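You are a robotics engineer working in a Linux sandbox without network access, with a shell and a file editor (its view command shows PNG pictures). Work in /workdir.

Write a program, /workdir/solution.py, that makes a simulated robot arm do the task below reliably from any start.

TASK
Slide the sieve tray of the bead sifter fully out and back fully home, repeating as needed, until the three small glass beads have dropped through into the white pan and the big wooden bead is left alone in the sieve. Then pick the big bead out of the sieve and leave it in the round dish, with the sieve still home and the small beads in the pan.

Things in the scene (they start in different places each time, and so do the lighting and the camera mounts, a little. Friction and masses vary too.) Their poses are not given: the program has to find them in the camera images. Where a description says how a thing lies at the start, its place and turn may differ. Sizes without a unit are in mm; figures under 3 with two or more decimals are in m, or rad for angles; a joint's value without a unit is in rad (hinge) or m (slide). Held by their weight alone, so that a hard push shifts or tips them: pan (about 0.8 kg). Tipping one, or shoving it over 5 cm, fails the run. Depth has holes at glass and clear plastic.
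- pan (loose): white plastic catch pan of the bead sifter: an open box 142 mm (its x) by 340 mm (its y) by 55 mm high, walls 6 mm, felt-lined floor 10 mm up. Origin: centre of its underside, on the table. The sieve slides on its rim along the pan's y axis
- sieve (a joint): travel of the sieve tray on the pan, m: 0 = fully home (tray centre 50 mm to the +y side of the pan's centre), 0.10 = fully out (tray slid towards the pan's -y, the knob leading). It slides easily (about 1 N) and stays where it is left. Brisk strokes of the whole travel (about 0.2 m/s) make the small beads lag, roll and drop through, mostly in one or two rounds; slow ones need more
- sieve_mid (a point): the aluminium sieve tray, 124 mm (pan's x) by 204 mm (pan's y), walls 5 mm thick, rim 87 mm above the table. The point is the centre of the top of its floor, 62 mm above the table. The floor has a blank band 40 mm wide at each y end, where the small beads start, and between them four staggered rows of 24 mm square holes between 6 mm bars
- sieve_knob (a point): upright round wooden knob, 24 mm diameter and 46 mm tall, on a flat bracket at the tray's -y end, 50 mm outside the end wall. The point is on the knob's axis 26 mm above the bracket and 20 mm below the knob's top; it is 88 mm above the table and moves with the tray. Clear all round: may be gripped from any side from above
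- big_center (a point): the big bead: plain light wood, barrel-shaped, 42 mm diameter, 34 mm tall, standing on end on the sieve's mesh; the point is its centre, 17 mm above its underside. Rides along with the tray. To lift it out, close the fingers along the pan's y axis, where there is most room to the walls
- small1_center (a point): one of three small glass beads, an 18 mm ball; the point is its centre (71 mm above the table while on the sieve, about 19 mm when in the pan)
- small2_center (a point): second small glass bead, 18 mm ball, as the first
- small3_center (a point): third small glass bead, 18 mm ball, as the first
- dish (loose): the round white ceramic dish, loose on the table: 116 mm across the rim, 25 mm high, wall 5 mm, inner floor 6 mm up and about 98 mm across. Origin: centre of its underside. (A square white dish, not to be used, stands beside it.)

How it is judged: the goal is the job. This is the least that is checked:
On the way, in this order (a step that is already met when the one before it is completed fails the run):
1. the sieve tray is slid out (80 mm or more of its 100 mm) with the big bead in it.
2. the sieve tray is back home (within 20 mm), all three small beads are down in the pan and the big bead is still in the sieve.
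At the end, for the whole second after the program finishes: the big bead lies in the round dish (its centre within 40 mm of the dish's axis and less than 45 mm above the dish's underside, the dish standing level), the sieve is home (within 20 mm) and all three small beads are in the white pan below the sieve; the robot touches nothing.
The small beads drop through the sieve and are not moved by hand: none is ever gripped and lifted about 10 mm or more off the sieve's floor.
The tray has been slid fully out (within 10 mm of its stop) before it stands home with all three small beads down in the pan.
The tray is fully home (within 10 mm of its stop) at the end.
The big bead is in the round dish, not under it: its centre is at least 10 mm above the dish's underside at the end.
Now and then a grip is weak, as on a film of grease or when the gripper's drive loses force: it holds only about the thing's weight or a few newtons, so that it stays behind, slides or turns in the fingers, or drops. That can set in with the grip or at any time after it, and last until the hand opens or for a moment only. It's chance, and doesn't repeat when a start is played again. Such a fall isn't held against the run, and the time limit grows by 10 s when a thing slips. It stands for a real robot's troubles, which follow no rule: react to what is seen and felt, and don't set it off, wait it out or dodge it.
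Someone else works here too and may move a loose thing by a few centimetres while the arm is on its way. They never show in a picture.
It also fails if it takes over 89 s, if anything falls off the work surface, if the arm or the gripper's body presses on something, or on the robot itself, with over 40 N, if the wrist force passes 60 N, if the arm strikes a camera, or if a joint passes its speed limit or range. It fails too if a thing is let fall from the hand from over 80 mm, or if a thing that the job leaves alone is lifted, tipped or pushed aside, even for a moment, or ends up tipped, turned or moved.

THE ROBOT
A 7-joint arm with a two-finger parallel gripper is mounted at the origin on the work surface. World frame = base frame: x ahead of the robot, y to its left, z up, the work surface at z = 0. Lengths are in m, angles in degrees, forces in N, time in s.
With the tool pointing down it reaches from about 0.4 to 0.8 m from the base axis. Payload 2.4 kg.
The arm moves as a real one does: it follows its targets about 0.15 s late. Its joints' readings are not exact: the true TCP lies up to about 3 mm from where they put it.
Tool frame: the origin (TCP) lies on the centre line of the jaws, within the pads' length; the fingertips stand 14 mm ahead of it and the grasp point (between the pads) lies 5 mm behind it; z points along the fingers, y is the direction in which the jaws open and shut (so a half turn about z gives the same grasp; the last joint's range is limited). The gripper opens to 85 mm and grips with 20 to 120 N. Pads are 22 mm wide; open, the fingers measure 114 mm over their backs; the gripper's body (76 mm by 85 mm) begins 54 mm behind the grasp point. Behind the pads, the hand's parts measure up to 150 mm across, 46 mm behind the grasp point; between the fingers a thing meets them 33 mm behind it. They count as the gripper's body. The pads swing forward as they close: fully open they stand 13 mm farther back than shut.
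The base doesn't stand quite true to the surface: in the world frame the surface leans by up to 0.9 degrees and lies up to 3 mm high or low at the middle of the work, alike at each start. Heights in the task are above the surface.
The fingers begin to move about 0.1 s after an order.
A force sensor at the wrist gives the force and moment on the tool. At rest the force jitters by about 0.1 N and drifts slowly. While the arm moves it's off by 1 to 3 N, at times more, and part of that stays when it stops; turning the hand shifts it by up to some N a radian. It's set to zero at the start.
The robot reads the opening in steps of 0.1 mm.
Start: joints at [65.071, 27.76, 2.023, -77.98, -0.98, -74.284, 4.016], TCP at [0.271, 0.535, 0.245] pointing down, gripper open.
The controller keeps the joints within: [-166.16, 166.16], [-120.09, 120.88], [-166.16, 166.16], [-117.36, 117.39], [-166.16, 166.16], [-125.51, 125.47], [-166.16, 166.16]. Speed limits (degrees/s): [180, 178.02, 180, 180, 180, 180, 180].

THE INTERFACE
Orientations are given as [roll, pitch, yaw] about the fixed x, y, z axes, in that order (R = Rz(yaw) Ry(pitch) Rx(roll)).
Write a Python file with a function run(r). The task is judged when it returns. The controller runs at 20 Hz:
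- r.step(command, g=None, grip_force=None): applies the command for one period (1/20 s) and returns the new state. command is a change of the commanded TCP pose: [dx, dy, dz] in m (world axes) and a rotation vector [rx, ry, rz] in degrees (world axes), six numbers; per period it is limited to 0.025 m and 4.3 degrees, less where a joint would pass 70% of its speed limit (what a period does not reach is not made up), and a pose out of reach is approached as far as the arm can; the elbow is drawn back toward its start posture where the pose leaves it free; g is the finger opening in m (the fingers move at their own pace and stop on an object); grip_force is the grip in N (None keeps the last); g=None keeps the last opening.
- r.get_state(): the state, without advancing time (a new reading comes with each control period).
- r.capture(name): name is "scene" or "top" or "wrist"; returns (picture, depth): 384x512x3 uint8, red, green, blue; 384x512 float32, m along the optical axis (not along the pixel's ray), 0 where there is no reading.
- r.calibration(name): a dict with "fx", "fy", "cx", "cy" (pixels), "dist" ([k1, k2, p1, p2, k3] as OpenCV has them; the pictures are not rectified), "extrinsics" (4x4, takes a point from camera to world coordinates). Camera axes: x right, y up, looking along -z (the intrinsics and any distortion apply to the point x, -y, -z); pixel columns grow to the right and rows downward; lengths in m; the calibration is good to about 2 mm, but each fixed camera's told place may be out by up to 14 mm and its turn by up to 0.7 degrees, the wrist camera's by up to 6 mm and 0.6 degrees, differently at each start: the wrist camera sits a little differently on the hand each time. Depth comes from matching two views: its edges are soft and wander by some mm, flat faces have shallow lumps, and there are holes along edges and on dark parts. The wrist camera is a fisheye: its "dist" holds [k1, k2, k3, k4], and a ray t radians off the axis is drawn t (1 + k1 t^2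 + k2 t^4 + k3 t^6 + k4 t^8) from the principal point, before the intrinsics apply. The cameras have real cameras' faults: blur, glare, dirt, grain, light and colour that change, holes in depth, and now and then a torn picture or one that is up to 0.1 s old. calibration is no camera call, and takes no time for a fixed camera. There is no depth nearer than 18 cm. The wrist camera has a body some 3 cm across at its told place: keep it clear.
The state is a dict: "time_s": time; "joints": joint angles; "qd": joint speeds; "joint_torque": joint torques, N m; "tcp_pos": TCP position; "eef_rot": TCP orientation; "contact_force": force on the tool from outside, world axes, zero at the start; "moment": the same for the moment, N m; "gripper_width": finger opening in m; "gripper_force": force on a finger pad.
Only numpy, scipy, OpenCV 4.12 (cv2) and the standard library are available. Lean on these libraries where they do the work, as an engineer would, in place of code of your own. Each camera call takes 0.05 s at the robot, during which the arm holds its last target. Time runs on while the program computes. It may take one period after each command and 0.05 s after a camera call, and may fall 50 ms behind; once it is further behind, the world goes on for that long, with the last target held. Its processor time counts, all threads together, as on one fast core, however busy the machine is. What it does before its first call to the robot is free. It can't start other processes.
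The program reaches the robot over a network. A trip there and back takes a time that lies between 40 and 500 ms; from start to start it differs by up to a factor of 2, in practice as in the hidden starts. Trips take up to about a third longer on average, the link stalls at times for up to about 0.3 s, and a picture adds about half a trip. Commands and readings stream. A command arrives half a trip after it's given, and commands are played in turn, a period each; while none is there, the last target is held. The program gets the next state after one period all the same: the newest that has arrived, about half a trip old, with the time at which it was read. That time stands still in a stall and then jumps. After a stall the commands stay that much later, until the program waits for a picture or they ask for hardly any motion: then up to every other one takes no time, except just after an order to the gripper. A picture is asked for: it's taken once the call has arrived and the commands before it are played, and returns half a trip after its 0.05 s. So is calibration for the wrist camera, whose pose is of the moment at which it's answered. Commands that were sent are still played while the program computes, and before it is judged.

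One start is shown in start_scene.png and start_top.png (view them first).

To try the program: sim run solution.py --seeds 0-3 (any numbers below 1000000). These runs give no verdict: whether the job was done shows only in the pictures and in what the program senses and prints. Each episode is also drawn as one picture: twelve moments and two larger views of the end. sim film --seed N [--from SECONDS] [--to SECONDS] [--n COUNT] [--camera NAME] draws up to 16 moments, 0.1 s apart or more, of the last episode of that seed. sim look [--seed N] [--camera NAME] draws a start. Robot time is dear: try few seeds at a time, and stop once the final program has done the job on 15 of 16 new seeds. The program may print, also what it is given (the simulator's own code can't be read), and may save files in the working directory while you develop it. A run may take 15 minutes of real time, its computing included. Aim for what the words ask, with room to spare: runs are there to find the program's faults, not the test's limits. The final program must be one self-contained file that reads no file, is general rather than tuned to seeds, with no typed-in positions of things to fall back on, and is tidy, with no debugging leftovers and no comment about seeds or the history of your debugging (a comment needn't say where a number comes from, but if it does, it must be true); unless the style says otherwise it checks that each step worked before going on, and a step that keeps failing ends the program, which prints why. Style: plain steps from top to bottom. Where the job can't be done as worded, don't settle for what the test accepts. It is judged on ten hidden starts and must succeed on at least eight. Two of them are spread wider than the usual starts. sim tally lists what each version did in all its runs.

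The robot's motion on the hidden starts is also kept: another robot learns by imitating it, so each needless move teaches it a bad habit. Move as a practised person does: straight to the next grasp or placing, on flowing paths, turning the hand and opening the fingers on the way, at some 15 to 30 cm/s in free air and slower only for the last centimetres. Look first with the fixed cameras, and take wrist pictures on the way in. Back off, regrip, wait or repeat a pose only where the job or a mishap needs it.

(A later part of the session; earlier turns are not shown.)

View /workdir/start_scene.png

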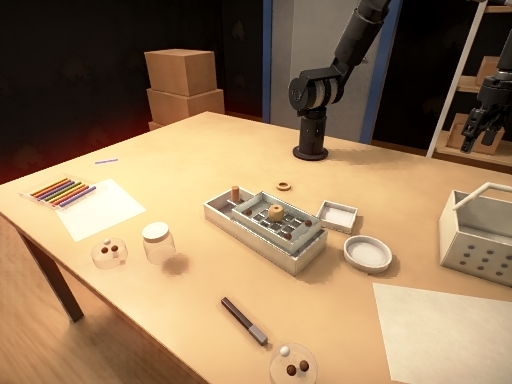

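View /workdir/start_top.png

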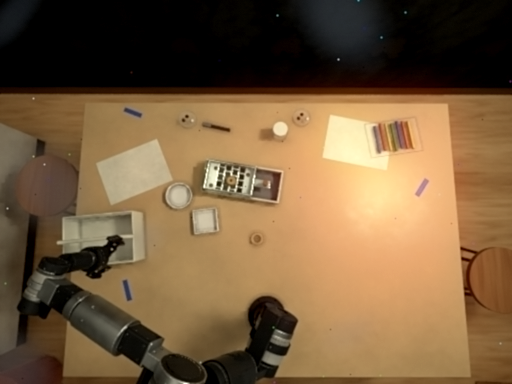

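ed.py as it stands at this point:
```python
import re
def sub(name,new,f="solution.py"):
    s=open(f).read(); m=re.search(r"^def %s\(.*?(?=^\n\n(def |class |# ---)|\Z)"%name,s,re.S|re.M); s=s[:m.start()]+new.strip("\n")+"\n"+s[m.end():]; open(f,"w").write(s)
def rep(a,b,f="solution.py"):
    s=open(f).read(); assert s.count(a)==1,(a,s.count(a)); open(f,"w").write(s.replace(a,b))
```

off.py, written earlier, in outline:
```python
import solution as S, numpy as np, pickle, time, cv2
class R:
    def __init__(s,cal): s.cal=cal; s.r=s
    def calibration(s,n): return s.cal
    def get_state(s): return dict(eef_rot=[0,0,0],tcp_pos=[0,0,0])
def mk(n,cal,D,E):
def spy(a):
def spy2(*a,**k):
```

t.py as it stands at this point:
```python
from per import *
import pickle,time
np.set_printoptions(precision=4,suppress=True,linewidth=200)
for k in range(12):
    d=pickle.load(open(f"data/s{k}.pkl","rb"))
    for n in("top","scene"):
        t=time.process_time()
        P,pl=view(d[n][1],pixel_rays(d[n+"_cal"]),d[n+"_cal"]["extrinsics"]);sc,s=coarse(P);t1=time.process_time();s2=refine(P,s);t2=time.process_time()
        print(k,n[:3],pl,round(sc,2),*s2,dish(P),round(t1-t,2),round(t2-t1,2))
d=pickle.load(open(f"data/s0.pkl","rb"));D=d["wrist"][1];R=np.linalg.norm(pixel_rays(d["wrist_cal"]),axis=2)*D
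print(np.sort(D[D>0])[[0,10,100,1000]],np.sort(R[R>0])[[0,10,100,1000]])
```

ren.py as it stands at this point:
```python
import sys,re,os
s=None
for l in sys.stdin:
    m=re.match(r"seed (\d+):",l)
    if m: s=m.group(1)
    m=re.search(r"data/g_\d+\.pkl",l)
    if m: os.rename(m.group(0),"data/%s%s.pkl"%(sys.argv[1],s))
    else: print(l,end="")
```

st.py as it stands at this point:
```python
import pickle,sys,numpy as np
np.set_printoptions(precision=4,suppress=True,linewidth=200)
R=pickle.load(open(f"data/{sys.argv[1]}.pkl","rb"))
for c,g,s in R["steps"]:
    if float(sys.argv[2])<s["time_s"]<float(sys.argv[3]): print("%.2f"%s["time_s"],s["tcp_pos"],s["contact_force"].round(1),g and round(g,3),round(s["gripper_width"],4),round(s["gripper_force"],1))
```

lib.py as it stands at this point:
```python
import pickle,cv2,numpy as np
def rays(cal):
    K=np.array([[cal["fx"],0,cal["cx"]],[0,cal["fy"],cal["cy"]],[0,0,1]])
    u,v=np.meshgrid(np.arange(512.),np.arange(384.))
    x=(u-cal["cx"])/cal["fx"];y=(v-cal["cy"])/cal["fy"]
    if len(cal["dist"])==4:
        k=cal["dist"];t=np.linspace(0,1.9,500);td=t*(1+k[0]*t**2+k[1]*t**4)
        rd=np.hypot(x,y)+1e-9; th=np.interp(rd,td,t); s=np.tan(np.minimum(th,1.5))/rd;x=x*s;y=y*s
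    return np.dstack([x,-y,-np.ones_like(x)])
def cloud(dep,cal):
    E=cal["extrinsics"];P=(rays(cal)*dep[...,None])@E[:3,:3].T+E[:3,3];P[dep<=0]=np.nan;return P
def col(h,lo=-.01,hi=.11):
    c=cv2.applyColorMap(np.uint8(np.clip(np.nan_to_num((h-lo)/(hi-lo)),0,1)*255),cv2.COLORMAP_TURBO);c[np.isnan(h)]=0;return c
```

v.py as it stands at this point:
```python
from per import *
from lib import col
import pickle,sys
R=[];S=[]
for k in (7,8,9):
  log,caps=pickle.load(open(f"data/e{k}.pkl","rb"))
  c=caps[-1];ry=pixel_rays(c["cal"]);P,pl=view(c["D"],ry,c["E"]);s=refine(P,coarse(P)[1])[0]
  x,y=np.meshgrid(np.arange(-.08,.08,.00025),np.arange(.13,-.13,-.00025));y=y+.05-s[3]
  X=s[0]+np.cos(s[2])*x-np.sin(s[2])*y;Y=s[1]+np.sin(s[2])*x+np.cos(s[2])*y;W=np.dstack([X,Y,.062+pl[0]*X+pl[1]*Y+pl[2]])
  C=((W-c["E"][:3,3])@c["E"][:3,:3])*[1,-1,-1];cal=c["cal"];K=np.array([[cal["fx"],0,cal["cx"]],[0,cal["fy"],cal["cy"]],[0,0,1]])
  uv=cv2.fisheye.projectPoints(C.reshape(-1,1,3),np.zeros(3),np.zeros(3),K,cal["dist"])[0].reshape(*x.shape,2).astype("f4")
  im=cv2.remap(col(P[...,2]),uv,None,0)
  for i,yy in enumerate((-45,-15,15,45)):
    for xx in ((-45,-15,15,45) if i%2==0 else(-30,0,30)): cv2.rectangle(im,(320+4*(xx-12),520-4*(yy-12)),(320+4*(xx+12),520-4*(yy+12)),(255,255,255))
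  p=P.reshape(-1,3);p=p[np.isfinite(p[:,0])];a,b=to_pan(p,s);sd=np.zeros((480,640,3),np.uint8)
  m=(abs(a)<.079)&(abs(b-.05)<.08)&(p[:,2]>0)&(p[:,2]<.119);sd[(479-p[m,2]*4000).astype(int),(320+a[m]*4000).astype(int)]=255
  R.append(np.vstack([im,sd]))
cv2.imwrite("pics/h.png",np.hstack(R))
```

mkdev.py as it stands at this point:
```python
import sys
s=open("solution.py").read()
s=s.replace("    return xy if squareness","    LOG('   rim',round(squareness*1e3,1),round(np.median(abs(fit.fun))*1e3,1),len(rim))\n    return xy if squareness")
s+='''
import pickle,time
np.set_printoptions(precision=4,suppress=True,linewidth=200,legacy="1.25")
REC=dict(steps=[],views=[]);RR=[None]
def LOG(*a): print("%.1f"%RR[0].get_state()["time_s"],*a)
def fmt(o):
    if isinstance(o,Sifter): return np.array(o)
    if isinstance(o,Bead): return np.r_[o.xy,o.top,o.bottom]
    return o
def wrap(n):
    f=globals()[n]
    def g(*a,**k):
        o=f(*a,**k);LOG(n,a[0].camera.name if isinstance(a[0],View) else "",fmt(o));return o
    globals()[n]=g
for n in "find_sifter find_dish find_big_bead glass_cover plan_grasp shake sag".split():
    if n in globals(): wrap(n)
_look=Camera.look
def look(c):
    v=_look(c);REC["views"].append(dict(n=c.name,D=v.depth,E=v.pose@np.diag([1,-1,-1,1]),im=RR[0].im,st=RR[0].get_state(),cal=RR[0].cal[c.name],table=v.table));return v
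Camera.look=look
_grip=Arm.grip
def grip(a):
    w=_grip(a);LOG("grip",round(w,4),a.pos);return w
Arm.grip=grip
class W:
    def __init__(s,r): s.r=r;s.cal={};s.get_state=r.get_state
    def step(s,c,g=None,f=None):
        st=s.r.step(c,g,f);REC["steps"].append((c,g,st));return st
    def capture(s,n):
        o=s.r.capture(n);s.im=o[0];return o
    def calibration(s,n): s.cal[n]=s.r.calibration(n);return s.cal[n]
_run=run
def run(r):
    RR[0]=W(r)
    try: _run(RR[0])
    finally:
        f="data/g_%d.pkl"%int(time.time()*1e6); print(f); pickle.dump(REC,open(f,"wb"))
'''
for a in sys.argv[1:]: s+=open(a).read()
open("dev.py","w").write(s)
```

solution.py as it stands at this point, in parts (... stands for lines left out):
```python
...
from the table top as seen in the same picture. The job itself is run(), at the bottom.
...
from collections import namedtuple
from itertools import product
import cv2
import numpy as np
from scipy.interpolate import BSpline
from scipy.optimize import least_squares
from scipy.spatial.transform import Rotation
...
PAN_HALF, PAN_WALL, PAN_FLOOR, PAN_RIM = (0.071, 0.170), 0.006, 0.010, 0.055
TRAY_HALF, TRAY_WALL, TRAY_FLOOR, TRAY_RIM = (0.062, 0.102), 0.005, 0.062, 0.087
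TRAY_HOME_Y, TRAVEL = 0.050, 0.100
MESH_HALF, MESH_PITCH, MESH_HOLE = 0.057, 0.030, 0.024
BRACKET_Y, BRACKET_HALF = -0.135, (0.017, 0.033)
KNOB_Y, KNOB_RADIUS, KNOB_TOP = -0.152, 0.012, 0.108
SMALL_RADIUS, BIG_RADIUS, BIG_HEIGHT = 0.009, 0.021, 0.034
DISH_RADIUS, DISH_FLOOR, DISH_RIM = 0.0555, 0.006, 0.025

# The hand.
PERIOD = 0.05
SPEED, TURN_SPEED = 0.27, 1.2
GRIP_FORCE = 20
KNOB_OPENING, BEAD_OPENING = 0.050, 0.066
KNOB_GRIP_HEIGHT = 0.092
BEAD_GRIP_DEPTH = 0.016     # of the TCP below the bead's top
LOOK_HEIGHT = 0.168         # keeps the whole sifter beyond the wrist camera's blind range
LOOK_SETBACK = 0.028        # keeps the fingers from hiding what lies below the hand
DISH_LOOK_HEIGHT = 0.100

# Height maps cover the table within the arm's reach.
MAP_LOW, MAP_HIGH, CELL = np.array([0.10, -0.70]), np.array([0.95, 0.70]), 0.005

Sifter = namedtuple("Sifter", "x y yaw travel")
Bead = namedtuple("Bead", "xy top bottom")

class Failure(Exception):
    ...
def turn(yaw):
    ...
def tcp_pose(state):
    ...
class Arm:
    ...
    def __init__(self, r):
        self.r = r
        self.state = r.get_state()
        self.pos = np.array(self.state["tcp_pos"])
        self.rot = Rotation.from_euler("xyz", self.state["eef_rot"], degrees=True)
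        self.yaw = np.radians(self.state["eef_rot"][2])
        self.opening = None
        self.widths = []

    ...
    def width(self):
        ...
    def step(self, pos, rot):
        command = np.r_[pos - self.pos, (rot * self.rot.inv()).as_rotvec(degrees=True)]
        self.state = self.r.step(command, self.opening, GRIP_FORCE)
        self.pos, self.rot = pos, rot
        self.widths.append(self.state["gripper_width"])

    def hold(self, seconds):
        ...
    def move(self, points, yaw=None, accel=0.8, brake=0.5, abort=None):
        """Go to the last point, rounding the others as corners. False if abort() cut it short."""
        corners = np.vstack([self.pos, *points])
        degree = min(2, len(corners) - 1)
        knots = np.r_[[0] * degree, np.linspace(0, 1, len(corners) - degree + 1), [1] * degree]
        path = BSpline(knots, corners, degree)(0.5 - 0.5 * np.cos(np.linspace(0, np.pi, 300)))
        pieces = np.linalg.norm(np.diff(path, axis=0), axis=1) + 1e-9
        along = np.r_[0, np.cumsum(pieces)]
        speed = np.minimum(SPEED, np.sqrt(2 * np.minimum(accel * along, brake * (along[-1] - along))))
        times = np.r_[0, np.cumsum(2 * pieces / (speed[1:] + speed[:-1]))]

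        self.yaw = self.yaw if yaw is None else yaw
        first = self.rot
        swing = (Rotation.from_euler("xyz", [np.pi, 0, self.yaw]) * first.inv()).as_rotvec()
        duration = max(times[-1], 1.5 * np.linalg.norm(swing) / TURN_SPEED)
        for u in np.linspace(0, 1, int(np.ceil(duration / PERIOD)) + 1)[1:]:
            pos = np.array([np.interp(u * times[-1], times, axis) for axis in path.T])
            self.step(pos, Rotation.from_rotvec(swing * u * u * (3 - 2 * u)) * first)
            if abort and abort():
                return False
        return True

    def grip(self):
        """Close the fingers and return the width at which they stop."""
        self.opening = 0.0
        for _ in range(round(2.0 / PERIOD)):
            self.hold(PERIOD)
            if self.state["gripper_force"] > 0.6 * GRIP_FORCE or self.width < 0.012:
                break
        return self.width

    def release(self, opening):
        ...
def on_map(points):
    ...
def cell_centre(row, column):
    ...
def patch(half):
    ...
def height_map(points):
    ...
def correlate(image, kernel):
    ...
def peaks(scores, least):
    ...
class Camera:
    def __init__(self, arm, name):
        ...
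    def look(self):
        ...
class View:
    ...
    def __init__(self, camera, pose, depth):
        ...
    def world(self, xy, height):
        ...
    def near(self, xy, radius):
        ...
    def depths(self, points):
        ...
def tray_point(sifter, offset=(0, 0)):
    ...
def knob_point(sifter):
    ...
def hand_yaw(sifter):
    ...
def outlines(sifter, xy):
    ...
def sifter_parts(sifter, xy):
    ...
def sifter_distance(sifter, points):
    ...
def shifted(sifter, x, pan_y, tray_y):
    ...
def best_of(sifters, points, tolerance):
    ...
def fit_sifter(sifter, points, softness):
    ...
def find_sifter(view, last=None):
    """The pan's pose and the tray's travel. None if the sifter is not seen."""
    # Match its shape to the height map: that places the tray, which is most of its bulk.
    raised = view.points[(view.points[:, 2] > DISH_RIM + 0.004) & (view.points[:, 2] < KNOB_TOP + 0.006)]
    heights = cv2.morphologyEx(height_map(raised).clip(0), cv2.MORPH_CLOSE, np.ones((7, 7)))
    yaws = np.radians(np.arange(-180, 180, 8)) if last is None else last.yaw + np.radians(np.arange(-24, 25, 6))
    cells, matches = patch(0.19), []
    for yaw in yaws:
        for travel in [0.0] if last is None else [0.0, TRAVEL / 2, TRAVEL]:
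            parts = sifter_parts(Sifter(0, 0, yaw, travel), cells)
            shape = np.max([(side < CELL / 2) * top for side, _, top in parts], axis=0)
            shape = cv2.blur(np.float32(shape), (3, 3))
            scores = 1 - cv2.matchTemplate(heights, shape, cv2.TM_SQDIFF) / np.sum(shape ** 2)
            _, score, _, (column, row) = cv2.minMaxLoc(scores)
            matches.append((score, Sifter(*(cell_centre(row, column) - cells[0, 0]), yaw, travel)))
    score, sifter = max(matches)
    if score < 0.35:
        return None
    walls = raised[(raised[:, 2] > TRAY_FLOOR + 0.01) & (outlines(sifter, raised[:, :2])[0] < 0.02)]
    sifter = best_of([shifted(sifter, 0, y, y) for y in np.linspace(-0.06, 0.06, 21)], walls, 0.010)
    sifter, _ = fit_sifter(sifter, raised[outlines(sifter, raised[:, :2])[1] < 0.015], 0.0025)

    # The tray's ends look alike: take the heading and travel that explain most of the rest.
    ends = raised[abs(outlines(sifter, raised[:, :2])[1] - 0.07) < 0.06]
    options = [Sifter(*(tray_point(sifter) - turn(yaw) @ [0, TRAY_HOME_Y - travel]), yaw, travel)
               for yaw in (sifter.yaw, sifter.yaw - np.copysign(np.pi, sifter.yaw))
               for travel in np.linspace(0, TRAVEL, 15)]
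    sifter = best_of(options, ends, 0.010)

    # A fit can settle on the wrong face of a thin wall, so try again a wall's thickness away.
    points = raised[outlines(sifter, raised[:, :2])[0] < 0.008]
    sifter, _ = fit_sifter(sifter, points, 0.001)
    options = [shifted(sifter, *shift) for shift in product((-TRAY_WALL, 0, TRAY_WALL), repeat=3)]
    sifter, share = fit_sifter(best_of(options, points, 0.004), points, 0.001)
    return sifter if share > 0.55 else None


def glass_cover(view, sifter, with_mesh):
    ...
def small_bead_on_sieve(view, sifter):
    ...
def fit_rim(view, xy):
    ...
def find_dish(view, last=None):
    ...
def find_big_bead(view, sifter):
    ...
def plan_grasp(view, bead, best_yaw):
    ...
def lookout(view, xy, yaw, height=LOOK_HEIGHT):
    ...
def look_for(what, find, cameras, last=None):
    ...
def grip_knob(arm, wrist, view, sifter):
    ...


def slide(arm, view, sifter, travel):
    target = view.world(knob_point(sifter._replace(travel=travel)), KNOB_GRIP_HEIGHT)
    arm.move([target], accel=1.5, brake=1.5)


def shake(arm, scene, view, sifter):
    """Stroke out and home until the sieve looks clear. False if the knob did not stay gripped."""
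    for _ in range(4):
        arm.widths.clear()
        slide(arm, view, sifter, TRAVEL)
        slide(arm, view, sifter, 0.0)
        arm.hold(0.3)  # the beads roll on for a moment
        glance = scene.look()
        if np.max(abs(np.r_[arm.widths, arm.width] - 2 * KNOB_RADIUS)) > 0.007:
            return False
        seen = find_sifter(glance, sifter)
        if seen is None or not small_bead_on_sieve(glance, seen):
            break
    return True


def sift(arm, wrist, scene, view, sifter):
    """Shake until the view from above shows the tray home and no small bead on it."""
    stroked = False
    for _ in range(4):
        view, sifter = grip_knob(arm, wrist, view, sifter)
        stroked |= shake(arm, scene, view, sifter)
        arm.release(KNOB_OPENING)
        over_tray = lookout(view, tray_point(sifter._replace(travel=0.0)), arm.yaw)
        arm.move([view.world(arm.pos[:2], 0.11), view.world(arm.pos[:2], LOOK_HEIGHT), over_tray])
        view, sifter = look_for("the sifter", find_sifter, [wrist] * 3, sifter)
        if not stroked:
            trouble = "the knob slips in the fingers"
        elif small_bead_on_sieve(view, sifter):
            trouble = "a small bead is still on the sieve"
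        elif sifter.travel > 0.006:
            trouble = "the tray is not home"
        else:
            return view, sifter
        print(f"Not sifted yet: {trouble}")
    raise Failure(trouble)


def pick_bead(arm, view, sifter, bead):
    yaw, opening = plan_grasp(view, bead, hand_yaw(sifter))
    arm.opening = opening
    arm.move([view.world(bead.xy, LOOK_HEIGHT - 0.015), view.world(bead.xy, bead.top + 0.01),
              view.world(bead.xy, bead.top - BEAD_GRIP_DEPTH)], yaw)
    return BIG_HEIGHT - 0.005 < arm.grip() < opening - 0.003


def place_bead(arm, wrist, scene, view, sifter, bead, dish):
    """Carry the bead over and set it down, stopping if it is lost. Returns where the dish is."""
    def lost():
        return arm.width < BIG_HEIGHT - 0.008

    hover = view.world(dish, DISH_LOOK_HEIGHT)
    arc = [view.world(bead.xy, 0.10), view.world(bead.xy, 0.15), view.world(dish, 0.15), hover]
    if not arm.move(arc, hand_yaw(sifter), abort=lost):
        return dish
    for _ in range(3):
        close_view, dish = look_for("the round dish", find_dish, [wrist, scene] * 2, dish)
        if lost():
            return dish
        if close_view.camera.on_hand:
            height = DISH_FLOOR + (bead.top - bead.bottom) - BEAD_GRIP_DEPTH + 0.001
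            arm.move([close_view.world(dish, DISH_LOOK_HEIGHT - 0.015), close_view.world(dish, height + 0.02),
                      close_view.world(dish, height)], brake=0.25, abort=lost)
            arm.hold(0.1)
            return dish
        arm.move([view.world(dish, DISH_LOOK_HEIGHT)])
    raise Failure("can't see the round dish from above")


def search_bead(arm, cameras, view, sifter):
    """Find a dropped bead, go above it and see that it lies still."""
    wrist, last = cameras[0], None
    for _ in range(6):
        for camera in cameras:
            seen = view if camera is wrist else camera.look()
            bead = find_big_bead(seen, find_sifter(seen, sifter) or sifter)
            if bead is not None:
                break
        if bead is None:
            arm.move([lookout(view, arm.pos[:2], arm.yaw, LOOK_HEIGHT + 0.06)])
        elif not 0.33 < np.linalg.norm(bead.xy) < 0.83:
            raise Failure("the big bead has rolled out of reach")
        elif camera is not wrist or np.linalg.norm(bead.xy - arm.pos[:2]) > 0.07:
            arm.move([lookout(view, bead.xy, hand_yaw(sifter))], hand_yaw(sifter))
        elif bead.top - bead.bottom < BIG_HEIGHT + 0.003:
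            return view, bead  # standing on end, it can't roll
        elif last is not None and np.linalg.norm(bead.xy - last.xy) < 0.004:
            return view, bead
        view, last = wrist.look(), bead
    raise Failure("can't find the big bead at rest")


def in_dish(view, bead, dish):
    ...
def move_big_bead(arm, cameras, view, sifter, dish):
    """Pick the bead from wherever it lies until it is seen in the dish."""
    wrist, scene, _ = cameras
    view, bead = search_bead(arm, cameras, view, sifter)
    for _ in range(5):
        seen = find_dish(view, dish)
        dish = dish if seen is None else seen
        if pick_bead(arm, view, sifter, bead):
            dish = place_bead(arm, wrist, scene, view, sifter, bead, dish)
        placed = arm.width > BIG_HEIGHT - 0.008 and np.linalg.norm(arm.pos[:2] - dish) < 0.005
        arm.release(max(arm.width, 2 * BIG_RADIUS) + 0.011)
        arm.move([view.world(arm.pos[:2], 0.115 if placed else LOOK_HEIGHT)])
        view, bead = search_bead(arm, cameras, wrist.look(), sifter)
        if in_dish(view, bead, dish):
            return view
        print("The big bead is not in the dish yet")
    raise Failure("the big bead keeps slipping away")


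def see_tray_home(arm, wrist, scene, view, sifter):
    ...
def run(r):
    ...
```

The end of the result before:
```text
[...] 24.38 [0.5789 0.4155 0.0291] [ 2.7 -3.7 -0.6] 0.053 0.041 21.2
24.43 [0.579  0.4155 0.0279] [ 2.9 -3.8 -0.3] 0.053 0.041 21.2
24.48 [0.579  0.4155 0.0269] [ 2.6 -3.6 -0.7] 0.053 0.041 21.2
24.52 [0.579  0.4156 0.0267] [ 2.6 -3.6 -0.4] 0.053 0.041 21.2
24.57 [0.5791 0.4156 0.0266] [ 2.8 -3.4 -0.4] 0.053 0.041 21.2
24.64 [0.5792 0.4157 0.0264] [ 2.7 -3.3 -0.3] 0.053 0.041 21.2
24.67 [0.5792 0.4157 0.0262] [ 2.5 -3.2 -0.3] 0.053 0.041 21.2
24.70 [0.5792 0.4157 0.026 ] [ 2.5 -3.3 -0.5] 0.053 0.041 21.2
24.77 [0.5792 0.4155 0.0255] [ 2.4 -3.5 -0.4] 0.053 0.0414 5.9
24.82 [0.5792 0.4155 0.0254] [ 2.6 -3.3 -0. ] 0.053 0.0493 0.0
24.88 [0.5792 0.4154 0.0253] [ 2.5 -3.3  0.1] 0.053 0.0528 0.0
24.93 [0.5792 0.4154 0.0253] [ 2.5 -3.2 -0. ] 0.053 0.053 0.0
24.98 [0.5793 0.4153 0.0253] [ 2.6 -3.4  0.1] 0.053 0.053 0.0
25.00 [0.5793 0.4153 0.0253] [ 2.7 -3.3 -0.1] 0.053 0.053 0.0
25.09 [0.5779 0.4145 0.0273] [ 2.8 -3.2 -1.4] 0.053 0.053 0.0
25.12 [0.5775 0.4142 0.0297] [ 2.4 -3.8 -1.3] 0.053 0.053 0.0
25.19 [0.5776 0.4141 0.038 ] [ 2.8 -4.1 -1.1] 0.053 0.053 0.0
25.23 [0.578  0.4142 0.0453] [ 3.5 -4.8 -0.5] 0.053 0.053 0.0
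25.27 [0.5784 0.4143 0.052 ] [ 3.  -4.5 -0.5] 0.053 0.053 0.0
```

```bash
cd /workdir; cat > e4.py <<'E'
from ed import *
rep("KNOB_GRIP_HEIGHT = 0.092\n","KNOB_GRIP_HEIGHT = 0.092\nKNOB_PRESS = 0.0015         # leaning on the knob keeps the pan planted while the tray slides\n")
rep("        self.widths = []\n","        self.felt = []\n")
rep('''self.widths.append(self.state["gripper_width"])''','''self.felt.append(self.state)''')
rep('''            self.step(pos, Rotation.from_rotvec(swing * u * u * (3 - 2 * u)) * first)
            if abort and abort():
''','''            stride = pos - self.pos
            self.step(pos, Rotation.from_rotvec(swing * u * u * (3 - 2 * u)) * first)
            if abort and abort():
                for share in (0.6, 0.3):
                    self.step(self.pos + share * stride * [1, 1, 0], self.rot)
''')
rep('''        self.opening = 0.0
''','''        self.opening = 0.0
        self.free_force = np.median([state["contact_force"] for state in self.felt[-10:]], axis=0)
''')
rep("        self.felt = []\n","        self.felt = []  # the state after each step so far\n        self.free_force = np.zeros(3)  # the wrist's reading just before the last grip\n")
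sub("slide",'''
def slide(arm, view, sifter, travel, press=KNOB_PRESS):
    target = view.world(knob_point(sifter._replace(travel=travel)), KNOB_GRIP_HEIGHT - press)
    early = view.world(0.9 * arm.pos[:2] + 0.1 * target[:2], KNOB_GRIP_HEIGHT - press)
    arm.move([early, target], accel=1.5, brake=1.5)
''')
sub("shake",'''
def shake(arm, scene, view, sifter):
    """Stroke out and home until the sieve looks clear. True if a stroke took the tray all the way."""
    full_stroke, press = False, KNOB_PRESS
    for _ in range(4):
        begin = len(arm.felt)
        slide(arm, view, sifter, TRAVEL, press)
        turning = len(arm.felt)
        slide(arm, view, sifter, 0.0, press)
        arm.hold(0.2)  # the beads roll on for a moment
        glance = scene.look()

        # The tray has followed the hand if the knob stayed gripped and the pan stayed planted.
        widths = np.array([state["gripper_width"] for state in arm.felt[begin:]] + [arm.width])
        if np.max(abs(widths - 2 * KNOB_RADIUS)) > 0.006:
            break
        lift = arm.free_force[2] - np.median([state["contact_force"][2] for state in arm.felt[turning:]])
        if lift < 2.5:
            full_stroke = True
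        else:
            press += 0.001

        seen = find_sifter(glance, sifter)
        if seen is not None and 0.005 < seen.travel < 0.03:  # the pan has crept along
            sifter = shifted(sifter, 0, seen.travel, seen.travel)
            slide(arm, view, sifter, 0.0, press)
            arm.hold(0.1)
        if full_stroke and (seen is None or not small_bead_on_sieve(glance, seen)):
            break
    return full_stroke
''')
rep("the knob slips in the fingers","the tray does not follow the hand")
sub("plan_grasp",'''
def room(points, xy, yaw, half):
    """The gap between the points and a rectangle around xy, as far as it matters."""
    gaps = np.max(abs((points[:, :2] - xy) @ turn(yaw)) - half, axis=1)
    return np.sort(np.r_[gaps, np.full(13, 0.008)])[12]  # a few stray points are no obstacle


def plan_hand(view, xy, height, best_yaw, openings=()):
    """(Room, yaw, opening) for the hand at xy, as near best_yaw as there is room for.

    Without openings to choose from, only the hand's body is considered.
    """
    points = view.near(xy, 0.10)
    points = points[(np.linalg.norm(points[:, :2] - xy, axis=1) > BIG_RADIUS + 0.010)
                    & (points[:, 2] < KNOB_TOP + 0.004)]
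    by_body, by_fingers = points[points[:, 2] > height + 0.045], points[points[:, 2] > height - 0.008]
    plans = []
    for yaw, opening in product(best_yaw + np.radians(np.arange(-90, 91, 15)), openings or [BEAD_OPENING]):
        gap = room(by_body, xy, yaw, BODY_HALF)
        if openings:
            gap = min(gap, room(by_fingers, xy, yaw, (PAD_HALF_WIDTH, opening / 2 + FINGER_THICKNESS)))
        plans.append((gap - 0.004 * abs(yaw - best_yaw) - 0.2 * (BEAD_OPENING - opening), gap, yaw, opening))
    return max(plans)[1:]
''')
rep("GRIP_FORCE = 20\n","GRIP_FORCE = 20\nBODY_HALF, PAD_HALF_WIDTH, FINGER_THICKNESS = (0.038, 0.075), 0.011, 0.015\n")
sub("pick_bead",'''
def pick_bead(arm, view, sifter, bead):
    height = bead.top - BEAD_GRIP_DEPTH
    gap, yaw, opening = plan_hand(view, bead.xy, height, hand_yaw(sifter), (BEAD_OPENING, BEAD_OPENING - 0.01))
    if gap < -0.002:
        raise Failure("the big bead lies where the fingers have no room")
    arm.opening = opening
    arm.move([view.world(bead.xy, LOOK_HEIGHT - 0.015), view.world(bead.xy, bead.top + 0.01),
              view.world(bead.xy, height)], yaw)
    return BIG_HEIGHT - 0.005 < arm.grip() < opening - 0.003
''')
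sub("place_bead",'''
def place_bead(arm, wrist, scene, view, sifter, bead, dish):
    """Carry the bead over and set it down. Returns whether it was held all the way, and the dish's place."""
    held_at = bead.top - bead.bottom - BEAD_GRIP_DEPTH
    height = DISH_FLOOR + held_at + 0.001
    pick_z = arm.pos[2]

    def lost():
        return arm.width < BIG_HEIGHT - 0.008

    def bad_grip():
        return lost() or (arm.state["gripper_force"] < GRIP_FORCE / 4 and arm.pos[2] < pick_z + 0.01)

    def placing_yaw():
        return plan_hand(view, dish, height, hand_yaw(sifter))[1]

    arc = [view.world(bead.xy, 0.10), view.world(bead.xy, CARRY_HEIGHT), view.world(dish, CARRY_HEIGHT),
           view.world(dish, DISH_LOOK_HEIGHT)]
    if not arm.move(arc, placing_yaw(), abort=bad_grip):
        return False, dish
    for _ in range(3):
        close_view, dish = look_for("the round dish", find_dish, [wrist, scene] * 2, dish)
        if lost():
            return False, dish
        if close_view.camera.on_hand:
            descent = [close_view.world(dish, h) for h in (DISH_LOOK_HEIGHT - 0.015, height + 0.02, height)]
            held = arm.move(descent, placing_yaw(), brake=0.25, abort=lost)
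            arm.hold(0.1)
            return held, dish
        arm.move([view.world(dish, DISH_LOOK_HEIGHT)])
    raise Failure("can't see the round dish from above")
''')
rep("DISH_LOOK_HEIGHT = 0.100\n","CARRY_HEIGHT, DISH_LOOK_HEIGHT = 0.150, 0.105\n")
rep('''            seen = view if camera is wrist else camera.look()
            bead = find_big_bead(seen, find_sifter(seen, sifter) or sifter)
''','''            seen = view if camera is wrist else camera.look()
            bead = find_big_bead(seen, sifter if camera is wrist else find_sifter(seen, sifter) or sifter)
''')
rep('''        if pick_bead(arm, view, sifter, bead):
            dish = place_bead(arm, wrist, scene, view, sifter, bead, dish)
        placed = arm.width > BIG_HEIGHT - 0.008 and np.linalg.norm(arm.pos[:2] - dish) < 0.005
        arm.release(max(arm.width, 2 * BIG_RADIUS) + 0.011)
        arm.move([view.world(arm.pos[:2], 0.115 if placed else LOOK_HEIGHT)])
''','''        held = pick_bead(arm, view, sifter, bead)
        if held:
            held, dish = place_bead(arm, wrist, scene, view, sifter, bead, dish)
        last_felt_at = arm.state["tcp_pos"][:2]
        arm.release(max(arm.width, 2 * BIG_RADIUS) + 0.011)
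        if held:
            arm.move([view.world(arm.pos[:2], DISH_LOOK_HEIGHT + 0.01)])
        else:
            arm.move([view.world(arm.pos[:2], LOOK_HEIGHT), lookout(view, last_felt_at, arm.yaw)])
''')
rep('''    arm.move([view.world(bead.xy, LOOK_HEIGHT - 0.015), view''','''    arm.move([np.r_[bead.xy, arm.pos[2] - 0.015], view''')
rep('''for yaw in (sifter.yaw, sifter.yaw - np.copysign(np.pi, sifter.yaw))''','''for yaw in (headings if last is None else headings[:1])''')
rep('''    options = [Sifter(*(tray_point''','''    headings = sifter.yaw, sifter.yaw - np.copysign(np.pi, sifter.yaw)
    options = [Sifter(*(tray_point''')
E
python3 e4.py
sed -i 's/plan_grasp/plan_hand/' mkdev.py
sed -i '3a s=s.replace("        if lift < 2.5:","        LOG(\\"   lift\\",round(lift,1),np.array([q[\\"contact_force\\"][2]-arm.free_force[2] for q in arm.felt[begin::2]+[arm.r.get_state()]]).round(0))\\n        if lift < 2.5:")' mkdev.py
cat > t.py <<'E'
from off import *
f=S.fit_sifter;b=S.best_of
def g(s,p,k):
    o=f(s,p,k);print("fit",np.array(s),np.array(o[0]),S.tray_point(o[0]),o[1]);return o
def h(s,p,k):
    o=b(s,p,k);print("best",np.array(s[len(s)//2]),np.array(o),S.tray_point(o));return o
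S.fit_sifter=g;S.best_of=h
d=pickle.load(open(f"data/s4.pkl","rb"));s=None
for n in("top","scene"): s=rep(n,mk(n,d[n+"_cal"],d[n][1],d[n+"_cal"]["extrinsics"]),s)
E
python3 t.py
echo 'DISH_FLOOR_=DISH_FLOOR
_pb=place_bead
def place_bead(arm,w,s,v,si,bead,dish): return _pb(arm,w,s,v,si,bead._replace(bottom=bead.bottom+0.007),dish)' > p_low.py
python3 mkdev.py p_low.py; sim run dev.py --seeds 2-4 | python3 ren.py r | grep -E "seed|lift|sifter|Done|Stop|Not|Err|line"
```

```text
best [ 0.6275 -0.1325 -0.2094  0.    ] [ 0.6275 -0.1325 -0.2094  0.    ] [ 0.6379 -0.0836]
fit [ 0.6275 -0.1325 -0.2094  0.    ] [ 0.6242 -0.138  -0.2528 -0.0064] [ 0.6383 -0.0834] 0.7172464840858623
best [ 0.6508 -0.035   2.8888  0.    ] [ 0.6276 -0.1249 -0.2528  0.0071] [ 0.6383 -0.0834]
fit [ 0.6276 -0.1249 -0.2528  0.0071] [ 0.6293 -0.1266 -0.2409  0.0054] [ 0.6399 -0.0833] 0.7552941176470588
best [ 0.6293 -0.1266 -0.2409  0.0054] [ 0.6293 -0.1266 -0.2409  0.0054] [ 0.6399 -0.0833]
fit [ 0.6293 -0.1266 -0.2409  0.0054] [ 0.6293 -0.1266 -0.2409  0.0054] [ 0.6399 -0.0833] 0.7552941176470588
top (0.79, 0.76) [ 0.6293 -0.1266 -0.2409  0.0054] dish None ((0.54, 0.46), False, [3.5]) bead [ 0.0258 -0.0017  0.0968  0.0606] (0.95, 0.44, [0.22, 0.65]) glass 1.00 t 0.33 0.04 0.01
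best [ 0.6175 -0.2175 -0.2409  0.    ] [ 0.6261 -0.1825 -0.2409  0.    ] [ 0.638 -0.134]
fit [ 0.6261 -0.1825 -0.2409  0.    ] [ 0.6263 -0.1713 -0.2384  0.0036] [ 0.6373 -0.1262] 0.6791359325605901
best [ 0.6373 -0.1262 -0.2384  0.05  ] [ 0.6373 -0.1262 -0.2384  0.05  ] [ 0.6373 -0.1262]
fit [ 0.6373 -0.1262 -0.2384  0.05  ] [ 0.6363 -0.1296 -0.2513  0.0066] [ 0.6471 -0.0876] 0.8304668304668305
best [ 0.6363 -0.1296 -0.2513  0.0066] [ 0.6363 -0.1296 -0.2513  0.0066] [ 0.6471 -0.0876]
fit [ 0.6363 -0.1296 -0.2513  0.0066] [ 0.6363 -0.1296 -0.2513  0.0066] [ 0.6471 -0.0876] 0.8304668304668305
scene (0.69, 0.83) [ 0.6363 -0.1296 -0.2513  0.0066] dish [0.5667 0.2165] ((0.74, 0.54), False, [2.2, 3.6]) bead [0.0275 0.0053 0.0966 0.0583] (0.97, 0.63, [0.62, -0.27]) glass 1.00 t 0.25 0.05 0.01
seed 2: ran (18.82 s, 0.47 s of it while the program computed)
    0.7 find_sifter top [ 0.5734  0.0039 -0.2272  0.0044]
    4.9 find_sifter wrist [ 0.5608  0.0012 -0.2518  0.0063]
    8.1    lift -10.8 [ 2.  2.  1.  1.  4.  9.  9.  9.  4.  6. 11. 11. 14. 15. 16.]
    8.2 find_sifter scene [ 0.5608  0.008  -0.2557  0.0011]
    10.4 find_sifter wrist [ 0.5593  0.0021 -0.2562  0.0006]
    17.4 find_sifter scene [ 0.5573  0.0089 -0.2476 -0.0004]
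    Done: the sieve is clear and home, and the big bead is in the round dish
seed 3: ran (20.05 s, 0.54 s of it while the program computed)
    0.8 find_sifter top [ 0.5718 -0.0168  0.0523 -0.0005]
    5.3 find_sifter wrist [ 0.5698 -0.0072  0.0468  0.0003]
    8.5    lift -10.8 [ 6.  3.  3.  2.  8.  4.  7.  8. 11. 11. 13. 13. 13. 11. 11.]
    8.6 find_sifter scene [ 0.5711 -0.0053  0.0493  0.0013]
    10.8 find_sifter wrist [ 0.5687 -0.0075  0.0447 -0.0004]
    18.6 find_sifter scene [ 0.5711 -0.0054  0.0522 -0.0001]
    Done: the sieve is clear and home, and the big bead is in the round dish
seed 4: ran (21.68 s, 0.53 s of it while the program computed)
    0.9 find_sifter top [ 0.6278 -0.1267 -0.2557  0.0049]
    6.2 find_sifter wrist [ 0.642  -0.1285 -0.2475  0.0056]
    9.7    lift -1.8 [-0. -2. -3. -4. -4. -2.  2. -2. -1. -0.  3.  8.  8.  8.  6.]
    9.8 find_sifter scene [ 0.6369 -0.1308 -0.2443 -0.0003]
    12.2 find_sifter wrist [ 0.6424 -0.1286 -0.2458 -0.0001]
    20.2 find_sifter scene [ 0.6366 -0.1301 -0.251   0.0005]
    Done: the sieve is clear and home, and the big bead is in the round dish
seed 2 drawn, picture: /workdir/pics/film_22_2.png
seed 3 drawn, picture: /workdir/pics/film_22_3.png
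seed 4 drawn, picture: /workdir/pics/film_22_4.png
```

```bash
cd /workdir; python3 st.py r4 7.4 9.9; for k in 2 3 4; do python3 - <<E
import pickle,numpy as np
R=pickle.load(open("data/r$k.pkl","rb"));print([round(s["contact_force"][2]) for c,g,s in R["steps"][-30:]])
print([ (v["n"],round(float(v["table"]@[.55,.1,1]),4),v["table"][:2].round(4)) for v in R["views"] if v["n"]=="wrist"])
E
done
cat > v.py <<'E'
from lib import *
R=[]
for k in (0,1,2,3,4):
    V=[v for v in pickle.load(open(f"data/r{k}.pkl","rb"))["views"] if v["n"]=="wrist"];row=[]
    for v in V[-3:]:
        a=np.s_[120:270,165:335];P=cloud(v["D"],dict(v["cal"],extrinsics=v["E"]));row+=[v["im"][a][...,::-1],col(P[...,2])[a]]
    R.append(np.hstack(row))
cv2.imwrite("pics/h.png",cv2.resize(np.vstack(R),None,fx=2,fy=2,interpolation=0))
E
python3 v.py
```

View /workdir/pics/h.png

```text
7.42 [ 0.6155 -0.2328  0.0918] [ 0.3  2.5 -0.4] 0.0 0.05 0.0
7.48 [ 0.6156 -0.2328  0.0899] [ 0.1  2.1 -0.2] 0.0 0.05 0.0
7.53 [ 0.6157 -0.2328  0.0892] [ 0.3  2.4 -0.1] 0.0 0.0453 0.0
7.58 [ 0.6158 -0.2329  0.0886] [ 0.2  2.3 -0.1] 0.0 0.0392 0.0
7.62 [ 0.6157 -0.2329  0.0882] [ 0.3  2.3 -0.2] 0.0 0.033 0.0
7.67 [ 0.6156 -0.2331  0.0878] [0.4 2.4 0.4] 0.0 0.0243 0.1
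7.72 [ 0.6157 -0.2331  0.0879] [ 0.1  2.1 -0.9] 0.0 0.0234 22.6
7.78 [ 0.6157 -0.2331  0.0879] [ 0.3  2.  -0.1] 0.0 0.0234 22.5
7.83 [ 0.6157 -0.2331  0.0879] [ 0.6  1.7 -1.4] 0.0 0.0234 22.5
7.88 [ 0.6157 -0.2331  0.0879] [ 0.9  1.5 -1.8] 0.0 0.0234 22.4
7.93 [ 0.6157 -0.233   0.0879] [ 0.8  1.5 -2.3] 0.0 0.0234 22.4
7.97 [ 0.6156 -0.233   0.0879] [ 0.8  1.5 -2.8] 0.0 0.0234 22.4
8.03 [ 0.6156 -0.233   0.0879] [ 0.8  1.6 -2.9] 0.0 0.0234 22.4
8.08 [ 0.6156 -0.2329  0.0879] [ 0.7  1.5 -3.4] 0.0 0.0234 22.3
8.13 [ 0.6155 -0.2329  0.0879] [ 0.7  1.5 -3.8] 0.0 0.0234 22.3
8.17 [ 0.6155 -0.2328  0.0879] [ 0.6  1.4 -4. ] 0.0 0.0234 22.3
8.22 [ 0.6155 -0.2328  0.0879] [ 0.8  2.5 -3.7] 0.0 0.0234 22.3
8.27 [ 0.6155 -0.233   0.0879] [-0.   4.5 -2.1] 0.0 0.0234 22.6
8.32 [ 0.6152 -0.2345  0.0879] [0.1 5.7 2.2] 0.0 0.0234 23.1
8.37 [ 0.6141 -0.2386  0.0879] [-0.5  6.   1.9] 0.0 0.0234 23.1
8.42 [ 0.6125 -0.2458  0.088 ] [ 0.3  5.2 -4.1] 0.0 0.0234 22.6
8.47 [ 0.6096 -0.2576  0.0881] [ 0.3  5.1 -1.7] 0.0 0.0234 22.7
8.53 [ 0.6062 -0.2716  0.0882] [-0.8  3.9 -1.7] 0.0 0.0234 22.6
8.58 [ 0.603  -0.2842  0.0882] [-0.4  3.1 -1. ] 0.0 0.0234 22.6
8.63 [ 0.5998 -0.2966  0.0883] [-0.1  2.6 -0.8] 0.0 0.0234 22.6
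8.68 [ 0.597  -0.3076  0.0884] [0.4 2.5 0.1] 0.0 0.0234 22.5
8.72 [ 0.5949 -0.3149  0.0884] [-0.   2.3  1.3] 0.0 0.0234 22.6
8.78 [ 0.5931 -0.3215  0.0885] [0.  1.8 3.3] 0.0 0.0234 22.7
8.83 [ 0.5926 -0.3235  0.0885] [-0.7  1.3  4.2] 0.0 0.0234 22.8
8.88 [ 0.5929 -0.3225  0.0884] [-3.1  1.   8.2] 0.0 0.0234 23.1
8.93 [ 0.5938 -0.3188  0.0884] [-1.8  0.2  7.8] 0.0 0.0234 23.0
8.98 [ 0.5956 -0.312   0.0883] [-1.7  0.3  7.9] 0.0 0.0234 23.1
9.03 [ 0.5976 -0.3042  0.0883] [-2.3  0.5  7.7] 0.0 0.0234 23.0
9.07 [ 0.6004 -0.2931  0.0882] [-2.4  0.7  8.4] 0.0 0.0234 23.0
9.88 [ 0.6175 -0.2288  0.0878] [-0.5 -0.8  6.2] 0.05 0.0234 22.9
[0, 0, 0, 0, -1, 0, -1, 0, 42, 42, 45, 49, 49, -1, -1, 0, 0, 0, 0, 0, -1, -1, -1, -1, 0, 0, 0, 1, 1, 0]
[('wrist', -0.0012, array([-0.006 , -0.0107])), ('wrist', -0.001, array([-0.0078, -0.011 ])), ('wrist', -0.0001, array([-0.0051, -0.0108])), ('wrist', -0.0, array([-0.0073, -0.0117]))]
[-1, -2, -1, -1, 0, 0, -1, -1, 32, 27, 32, 35, 35, 35, 1, -1, -1, -1, 0, -1, -1, -1, -2, -1, -1, -1, -1, 0, 0, 0]
[('wrist', 0.0009, array([-0.0092, -0.0012])), ('wrist', -0.0002, array([-0.01  , -0.0016])), ('wrist', -0.001, array([-0.0072, -0.0025])), ('wrist', -0.0011, array([-0.0094, -0.002 ]))]
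[-1, -1, -1, -1, 0, -1, -1, 0, 0, 0, 28, 33, 38, 40, 40, 39, 0, -1, -1, 10, 3, -1, -1, -1, -1, -1, 0, -1, -1, 0]
[('wrist', -0.0045, array([-0.0082, -0.0023])), ('wrist', -0.0056, array([-0.0091, -0.0029])), ('wrist', -0.0065, array([-0.0078, -0.0035])), ('wrist', -0.0062, array([-0.0095, -0.0035]))]
```

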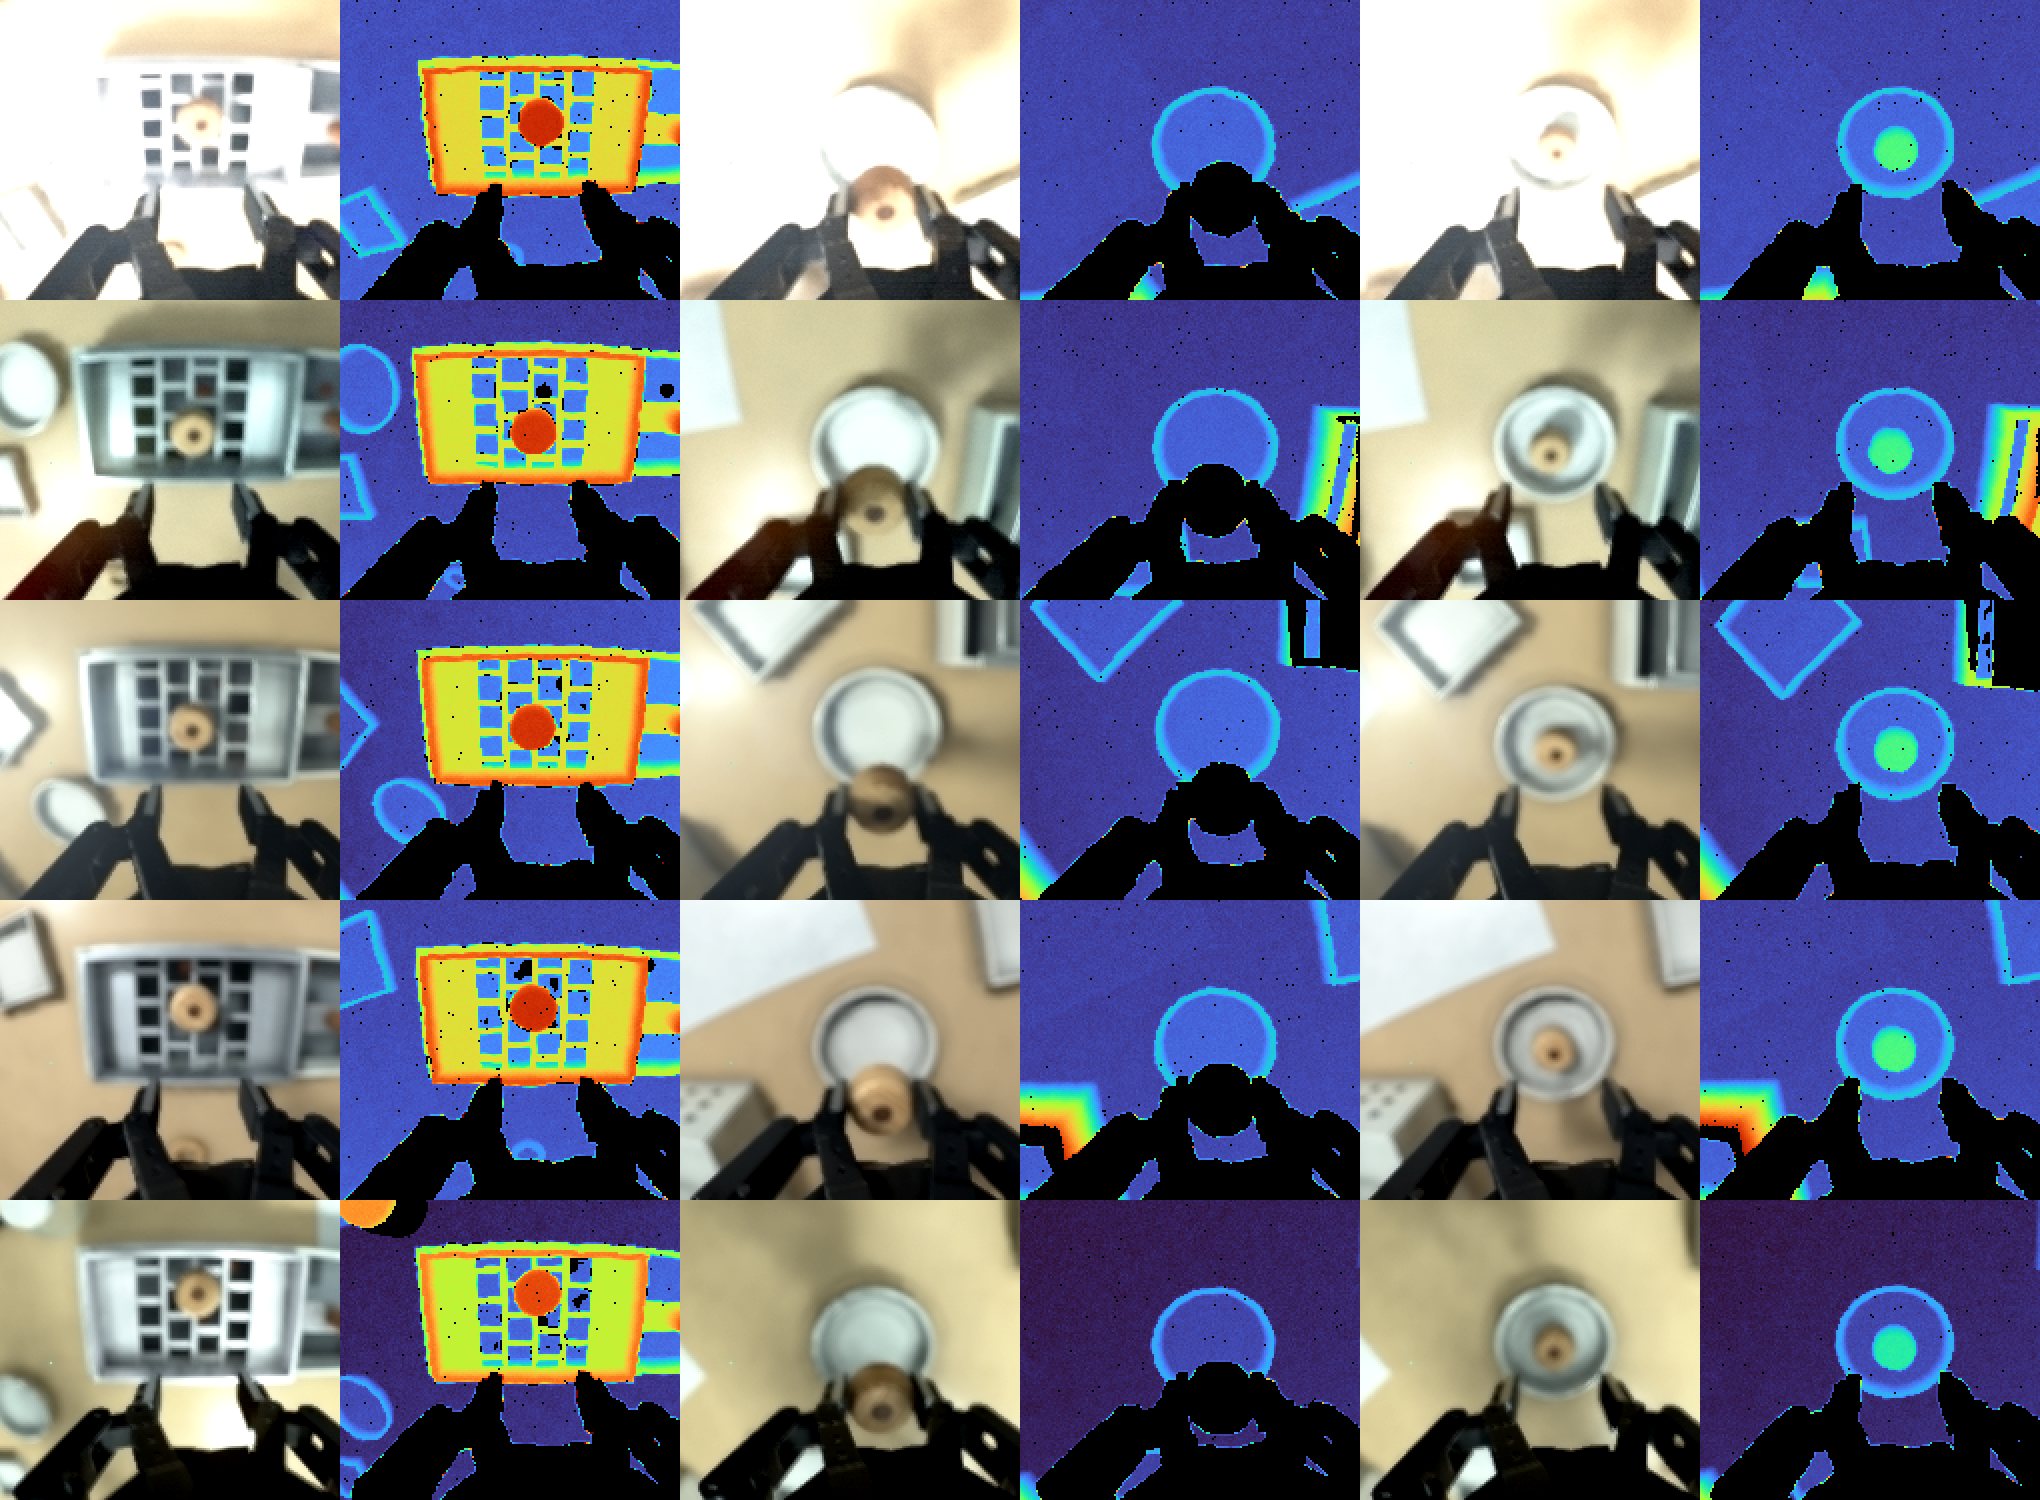

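```bash
cd /workdir; cat > t.py <<'E'
from off import *
import sys
for k in sys.argv[1:]:
  for v in pickle.load(open(f"data/r{k}.pkl","rb"))["views"]:
    if v["n"]=="wrist" and .035<v["st"]["gripper_width"]<.045:
        V=mk("wrist",v["cal"],v["D"],v["E"]);tcp=v["st"]["tcp_pos"];yaw=np.radians(v["st"]["eef_rot"][2]);o=[]
        for side in(0,np.pi):
            a=yaw+side+np.linspace(-.5,.5,9);dz=np.arange(-.02,.02,.0005) if side else np.arange(-.01,.03,.0005)
            P=tcp+np.stack(np.broadcast_arrays(.021*np.cos(a)[:,None],.021*np.sin(a)[:,None],-dz),-1)
            h=(V.depths(P)[1]==0).sum(1)*.0005;o.append(np.mean(.02-h if side else h-.01)*1e3)
        print(k,np.round(o,1),round(np.mean(o),1))
E
python3 t.py 0 1 2 3 4
```

```text
0 [ 7.6 -9.8] -1.1
1 [ 3.  -9.6] -3.3
2 [ 6.9 -9.7] -1.4
3 [  6.2 -10.7] -2.2
4 [ 9.2 -8.9] 0.2
```

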